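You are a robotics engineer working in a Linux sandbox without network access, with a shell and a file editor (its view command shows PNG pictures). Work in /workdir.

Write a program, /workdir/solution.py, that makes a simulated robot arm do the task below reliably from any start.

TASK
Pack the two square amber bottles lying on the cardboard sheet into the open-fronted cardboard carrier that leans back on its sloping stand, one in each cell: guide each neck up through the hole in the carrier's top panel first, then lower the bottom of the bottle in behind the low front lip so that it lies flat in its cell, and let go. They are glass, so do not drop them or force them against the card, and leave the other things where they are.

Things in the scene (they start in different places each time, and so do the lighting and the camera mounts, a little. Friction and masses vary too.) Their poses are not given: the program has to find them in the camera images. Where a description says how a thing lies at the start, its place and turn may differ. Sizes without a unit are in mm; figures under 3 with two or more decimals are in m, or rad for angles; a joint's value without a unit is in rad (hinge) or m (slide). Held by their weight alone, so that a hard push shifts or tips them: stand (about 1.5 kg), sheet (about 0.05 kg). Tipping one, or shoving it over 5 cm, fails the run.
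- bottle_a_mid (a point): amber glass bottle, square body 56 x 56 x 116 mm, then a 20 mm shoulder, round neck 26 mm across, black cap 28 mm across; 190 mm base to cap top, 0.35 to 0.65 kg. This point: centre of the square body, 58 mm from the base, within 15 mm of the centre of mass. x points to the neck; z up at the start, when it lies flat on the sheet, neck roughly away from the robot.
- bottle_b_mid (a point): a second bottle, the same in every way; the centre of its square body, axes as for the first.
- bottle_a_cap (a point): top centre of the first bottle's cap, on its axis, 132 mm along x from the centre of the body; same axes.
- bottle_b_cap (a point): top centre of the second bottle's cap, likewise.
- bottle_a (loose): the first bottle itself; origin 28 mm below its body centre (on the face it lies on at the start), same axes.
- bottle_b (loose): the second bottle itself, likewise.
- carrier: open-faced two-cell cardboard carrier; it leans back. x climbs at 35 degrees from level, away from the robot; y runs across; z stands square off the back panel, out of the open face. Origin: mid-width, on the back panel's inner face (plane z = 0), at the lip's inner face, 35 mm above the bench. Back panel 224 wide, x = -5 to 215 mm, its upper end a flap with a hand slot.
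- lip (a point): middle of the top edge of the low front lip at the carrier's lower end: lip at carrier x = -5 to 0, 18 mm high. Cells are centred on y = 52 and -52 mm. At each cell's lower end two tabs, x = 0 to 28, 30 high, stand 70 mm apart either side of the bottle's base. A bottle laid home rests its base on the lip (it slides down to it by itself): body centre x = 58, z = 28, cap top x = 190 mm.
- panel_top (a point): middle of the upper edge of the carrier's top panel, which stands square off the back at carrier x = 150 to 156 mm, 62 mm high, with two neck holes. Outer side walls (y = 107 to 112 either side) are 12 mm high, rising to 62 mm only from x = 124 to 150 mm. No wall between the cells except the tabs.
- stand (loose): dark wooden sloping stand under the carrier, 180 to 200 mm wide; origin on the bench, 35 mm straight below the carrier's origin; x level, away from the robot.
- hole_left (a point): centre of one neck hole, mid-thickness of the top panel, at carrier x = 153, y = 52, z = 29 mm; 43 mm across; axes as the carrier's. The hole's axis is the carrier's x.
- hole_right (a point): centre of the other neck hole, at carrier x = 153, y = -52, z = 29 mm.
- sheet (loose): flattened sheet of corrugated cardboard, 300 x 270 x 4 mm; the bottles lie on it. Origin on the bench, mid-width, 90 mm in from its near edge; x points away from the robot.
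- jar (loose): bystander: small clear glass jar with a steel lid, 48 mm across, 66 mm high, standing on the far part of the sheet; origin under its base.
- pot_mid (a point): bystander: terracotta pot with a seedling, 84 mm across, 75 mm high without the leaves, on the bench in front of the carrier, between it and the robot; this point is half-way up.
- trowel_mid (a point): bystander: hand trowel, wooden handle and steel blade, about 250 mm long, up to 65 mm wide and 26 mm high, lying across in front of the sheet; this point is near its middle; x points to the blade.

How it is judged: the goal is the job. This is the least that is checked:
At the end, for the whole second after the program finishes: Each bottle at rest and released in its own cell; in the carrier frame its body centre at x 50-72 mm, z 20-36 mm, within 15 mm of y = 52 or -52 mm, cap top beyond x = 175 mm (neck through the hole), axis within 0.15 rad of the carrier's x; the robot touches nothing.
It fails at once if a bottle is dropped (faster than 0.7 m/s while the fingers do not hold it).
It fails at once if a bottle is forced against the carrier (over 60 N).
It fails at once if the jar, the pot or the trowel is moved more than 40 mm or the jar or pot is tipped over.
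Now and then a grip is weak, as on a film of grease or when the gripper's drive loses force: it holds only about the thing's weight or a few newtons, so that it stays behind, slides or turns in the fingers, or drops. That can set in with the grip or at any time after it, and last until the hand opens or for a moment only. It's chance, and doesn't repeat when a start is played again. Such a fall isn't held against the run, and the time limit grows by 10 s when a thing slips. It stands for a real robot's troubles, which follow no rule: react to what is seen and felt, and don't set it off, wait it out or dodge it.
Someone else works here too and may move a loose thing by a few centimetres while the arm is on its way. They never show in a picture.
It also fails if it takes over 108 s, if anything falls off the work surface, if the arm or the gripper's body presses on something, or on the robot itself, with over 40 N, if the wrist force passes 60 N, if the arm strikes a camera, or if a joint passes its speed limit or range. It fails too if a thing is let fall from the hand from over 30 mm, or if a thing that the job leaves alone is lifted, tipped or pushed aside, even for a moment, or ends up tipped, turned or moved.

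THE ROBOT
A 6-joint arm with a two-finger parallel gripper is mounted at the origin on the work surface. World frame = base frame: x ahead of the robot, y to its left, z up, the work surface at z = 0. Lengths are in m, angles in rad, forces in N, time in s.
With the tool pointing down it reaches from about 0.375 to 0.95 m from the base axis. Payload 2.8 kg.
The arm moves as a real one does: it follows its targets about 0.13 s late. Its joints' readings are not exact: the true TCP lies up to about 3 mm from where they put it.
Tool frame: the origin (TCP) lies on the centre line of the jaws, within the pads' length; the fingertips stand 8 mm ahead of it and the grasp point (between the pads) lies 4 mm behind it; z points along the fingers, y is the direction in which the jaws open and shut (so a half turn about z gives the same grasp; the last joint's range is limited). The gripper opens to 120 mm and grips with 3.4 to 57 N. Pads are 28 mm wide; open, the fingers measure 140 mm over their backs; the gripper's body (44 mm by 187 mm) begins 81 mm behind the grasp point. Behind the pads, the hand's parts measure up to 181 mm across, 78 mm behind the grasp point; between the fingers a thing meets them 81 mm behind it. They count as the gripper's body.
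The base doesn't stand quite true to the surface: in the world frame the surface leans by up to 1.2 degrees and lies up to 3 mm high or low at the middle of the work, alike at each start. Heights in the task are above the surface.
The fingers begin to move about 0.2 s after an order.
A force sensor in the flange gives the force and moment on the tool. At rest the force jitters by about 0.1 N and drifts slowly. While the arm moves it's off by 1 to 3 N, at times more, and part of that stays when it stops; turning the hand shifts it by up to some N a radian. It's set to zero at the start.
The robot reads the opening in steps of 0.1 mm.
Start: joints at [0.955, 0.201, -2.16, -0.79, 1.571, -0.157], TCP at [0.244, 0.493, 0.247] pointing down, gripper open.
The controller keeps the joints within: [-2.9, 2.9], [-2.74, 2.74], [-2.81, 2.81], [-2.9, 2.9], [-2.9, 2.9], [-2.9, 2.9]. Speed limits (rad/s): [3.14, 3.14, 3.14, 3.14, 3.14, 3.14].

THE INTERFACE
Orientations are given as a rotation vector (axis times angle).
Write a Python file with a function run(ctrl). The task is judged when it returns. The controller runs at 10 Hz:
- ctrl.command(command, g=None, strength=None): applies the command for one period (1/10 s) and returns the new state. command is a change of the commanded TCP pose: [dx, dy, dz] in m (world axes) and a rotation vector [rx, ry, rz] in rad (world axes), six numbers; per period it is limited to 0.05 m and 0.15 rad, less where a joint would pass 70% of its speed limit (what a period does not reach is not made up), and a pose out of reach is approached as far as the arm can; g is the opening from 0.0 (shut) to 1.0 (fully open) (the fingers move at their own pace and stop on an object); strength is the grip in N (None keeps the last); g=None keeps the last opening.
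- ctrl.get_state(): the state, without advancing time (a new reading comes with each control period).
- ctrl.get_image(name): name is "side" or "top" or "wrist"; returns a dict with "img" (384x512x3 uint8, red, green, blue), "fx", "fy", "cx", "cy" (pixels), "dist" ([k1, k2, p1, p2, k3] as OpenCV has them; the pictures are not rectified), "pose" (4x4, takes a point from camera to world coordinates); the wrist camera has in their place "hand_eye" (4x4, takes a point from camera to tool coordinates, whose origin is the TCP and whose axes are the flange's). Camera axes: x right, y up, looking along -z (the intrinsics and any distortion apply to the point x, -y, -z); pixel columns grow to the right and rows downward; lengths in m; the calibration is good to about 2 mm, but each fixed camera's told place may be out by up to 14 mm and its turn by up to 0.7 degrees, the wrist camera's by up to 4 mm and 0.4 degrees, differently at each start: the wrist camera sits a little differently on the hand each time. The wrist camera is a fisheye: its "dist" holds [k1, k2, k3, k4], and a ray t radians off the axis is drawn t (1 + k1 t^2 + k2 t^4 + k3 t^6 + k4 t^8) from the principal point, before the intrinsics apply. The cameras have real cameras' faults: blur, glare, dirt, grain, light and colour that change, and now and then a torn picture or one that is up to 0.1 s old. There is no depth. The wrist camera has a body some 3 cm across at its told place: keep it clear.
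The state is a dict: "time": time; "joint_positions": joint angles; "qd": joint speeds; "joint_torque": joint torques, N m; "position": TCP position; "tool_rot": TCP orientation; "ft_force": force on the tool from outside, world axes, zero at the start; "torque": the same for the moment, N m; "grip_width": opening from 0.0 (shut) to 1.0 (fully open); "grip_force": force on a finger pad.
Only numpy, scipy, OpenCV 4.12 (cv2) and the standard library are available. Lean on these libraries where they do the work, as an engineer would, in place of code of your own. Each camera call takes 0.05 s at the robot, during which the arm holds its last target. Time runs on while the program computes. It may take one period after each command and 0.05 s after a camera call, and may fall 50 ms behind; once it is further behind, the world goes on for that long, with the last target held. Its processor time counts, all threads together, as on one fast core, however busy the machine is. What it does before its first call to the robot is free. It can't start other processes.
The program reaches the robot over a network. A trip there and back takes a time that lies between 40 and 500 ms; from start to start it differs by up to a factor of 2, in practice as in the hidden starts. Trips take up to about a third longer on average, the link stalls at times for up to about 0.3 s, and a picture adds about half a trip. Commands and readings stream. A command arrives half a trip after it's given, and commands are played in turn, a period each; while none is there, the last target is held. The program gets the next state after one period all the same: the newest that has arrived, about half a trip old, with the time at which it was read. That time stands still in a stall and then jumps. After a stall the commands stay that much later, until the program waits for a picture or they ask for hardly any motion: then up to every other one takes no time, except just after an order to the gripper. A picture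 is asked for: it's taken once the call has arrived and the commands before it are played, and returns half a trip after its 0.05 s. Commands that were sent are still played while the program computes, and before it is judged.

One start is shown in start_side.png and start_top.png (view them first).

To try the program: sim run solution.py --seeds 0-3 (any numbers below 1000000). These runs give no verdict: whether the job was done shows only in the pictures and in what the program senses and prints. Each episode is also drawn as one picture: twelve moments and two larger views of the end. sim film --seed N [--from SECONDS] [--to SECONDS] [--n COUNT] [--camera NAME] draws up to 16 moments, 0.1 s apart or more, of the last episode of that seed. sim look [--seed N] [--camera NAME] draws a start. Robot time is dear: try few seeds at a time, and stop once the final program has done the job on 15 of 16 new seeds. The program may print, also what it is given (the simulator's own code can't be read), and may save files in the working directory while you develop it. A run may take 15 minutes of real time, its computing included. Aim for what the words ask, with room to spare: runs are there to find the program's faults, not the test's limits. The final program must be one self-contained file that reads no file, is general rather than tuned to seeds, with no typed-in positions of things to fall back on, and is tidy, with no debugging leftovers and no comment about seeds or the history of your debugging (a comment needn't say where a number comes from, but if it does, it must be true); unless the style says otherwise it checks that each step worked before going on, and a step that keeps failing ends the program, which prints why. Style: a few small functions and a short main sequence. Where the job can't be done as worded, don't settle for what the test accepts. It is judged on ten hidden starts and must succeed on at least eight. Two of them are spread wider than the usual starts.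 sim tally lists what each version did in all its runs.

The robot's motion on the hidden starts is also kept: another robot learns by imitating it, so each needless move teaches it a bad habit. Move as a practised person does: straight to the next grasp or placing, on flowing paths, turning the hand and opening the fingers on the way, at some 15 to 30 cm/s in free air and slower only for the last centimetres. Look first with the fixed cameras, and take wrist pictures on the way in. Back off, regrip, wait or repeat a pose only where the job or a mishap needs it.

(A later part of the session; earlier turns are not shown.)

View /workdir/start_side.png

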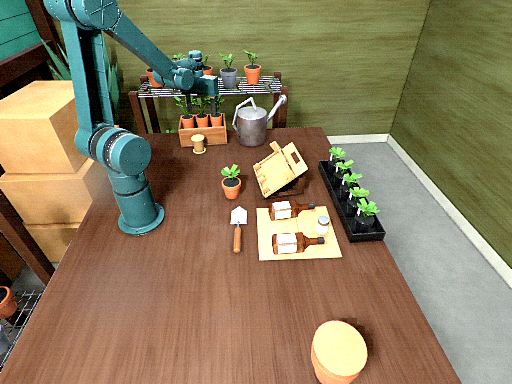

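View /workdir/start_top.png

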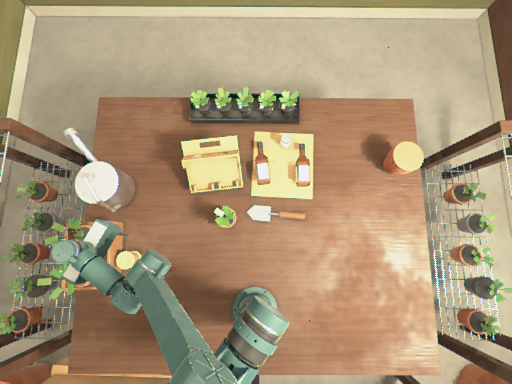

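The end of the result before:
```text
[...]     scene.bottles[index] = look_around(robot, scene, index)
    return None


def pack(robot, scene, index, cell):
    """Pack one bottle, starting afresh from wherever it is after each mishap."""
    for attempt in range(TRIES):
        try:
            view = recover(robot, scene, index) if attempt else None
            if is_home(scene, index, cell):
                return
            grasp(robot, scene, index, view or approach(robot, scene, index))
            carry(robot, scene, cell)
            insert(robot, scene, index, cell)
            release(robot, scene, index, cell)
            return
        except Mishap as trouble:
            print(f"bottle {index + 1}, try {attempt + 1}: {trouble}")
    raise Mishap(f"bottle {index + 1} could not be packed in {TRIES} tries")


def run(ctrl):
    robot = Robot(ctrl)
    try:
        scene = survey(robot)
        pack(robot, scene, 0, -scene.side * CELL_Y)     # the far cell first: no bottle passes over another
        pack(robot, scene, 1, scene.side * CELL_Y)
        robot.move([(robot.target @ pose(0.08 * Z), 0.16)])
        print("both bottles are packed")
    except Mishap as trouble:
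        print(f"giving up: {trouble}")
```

```bash
cd /workdir && cat > /tmp/mock.py <<'E'
import sys; sys.path.insert(0,'/workdir')
import numpy as np, solution as S
from types import SimpleNamespace
class C:
    def __init__(s,h): s.h=h; s.log=[]
    def get_state(s):
        t=s.h@S.FLIP
        return dict(position=t[:3,3],tool_rot=S.Rotation.from_matrix(t[:3,:3]).as_rotvec(),grip_width=56/120,grip_force=45,ft_force=np.zeros(3),torque=np.zeros(3))
    def command(s,c,g=None,strength=None):
        s.h=S.nudged(s.h,c[:3],c[3:]); s.log.append((np.linalg.norm(c[:3]),np.linalg.norm(c[3:]),*s.h[:3,3])); return s.get_state()
for side in (1,-1):
    car=S.pose((.56,-side*.2,.035),.1,S.SLOPE); b=S.pose((.55,side*.14,.032),.1)
    for name in ('lifted','midway','over','entry'):
        sc=SimpleNamespace(carrier=car,bottles=[b,S.nudged(b,(0,side*.12,0))],side=side,spots=[b,None],held=S.pose((-.01,0,-.004)),pot=None)
        h={'lifted':S.nudged(S.grasp_frame(b),(0,0,.04)),'midway':S.over_cell(sc,side*.2),'over':S.over_cell(sc,-side*.052),'entry':S.threading(sc,-side*.052,[S.ENTRY])[0][0]}[name]
        c=C(h); r=S.Robot(c); r.target=h; r.opening=0
        S.put_back(r,sc,0); L=np.array(c.log)
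        print(side,name,len(L),'max step',L[:,:2].max(0).round(3),'end',L[-1,2:].round(3),'zmin',L[:,4].min().round(3))
E
python3 /tmp/mock.py; md5sum solution.py; wc -l solution.py
```

```text
1 lifted 13 max step [0.006 0.   ] end [0.56  0.141 0.028] zmin 0.028
1 midway 49 max step [0.024 0.005] end [0.548 0.14  0.028] zmin 0.028
1 over 61 max step [0.024 0.005] end [0.548 0.14  0.028] zmin 0.028
1 entry 64 max step [0.025 0.008] end [0.548 0.14  0.028] zmin 0.028
-1 lifted 13 max step [0.006 0.   ] end [ 0.56  -0.139  0.028] zmin 0.028
-1 midway 47 max step [0.023 0.006] end [ 0.548 -0.14   0.028] zmin 0.028
-1 over 59 max step [0.024 0.007] end [ 0.548 -0.14   0.028] zmin 0.028
-1 entry 62 max step [0.025 0.008] end [ 0.548 -0.14   0.028] zmin 0.028
d97d542531531ef7091cbf870fc0a9eb  solution.py
805 solution.py
```

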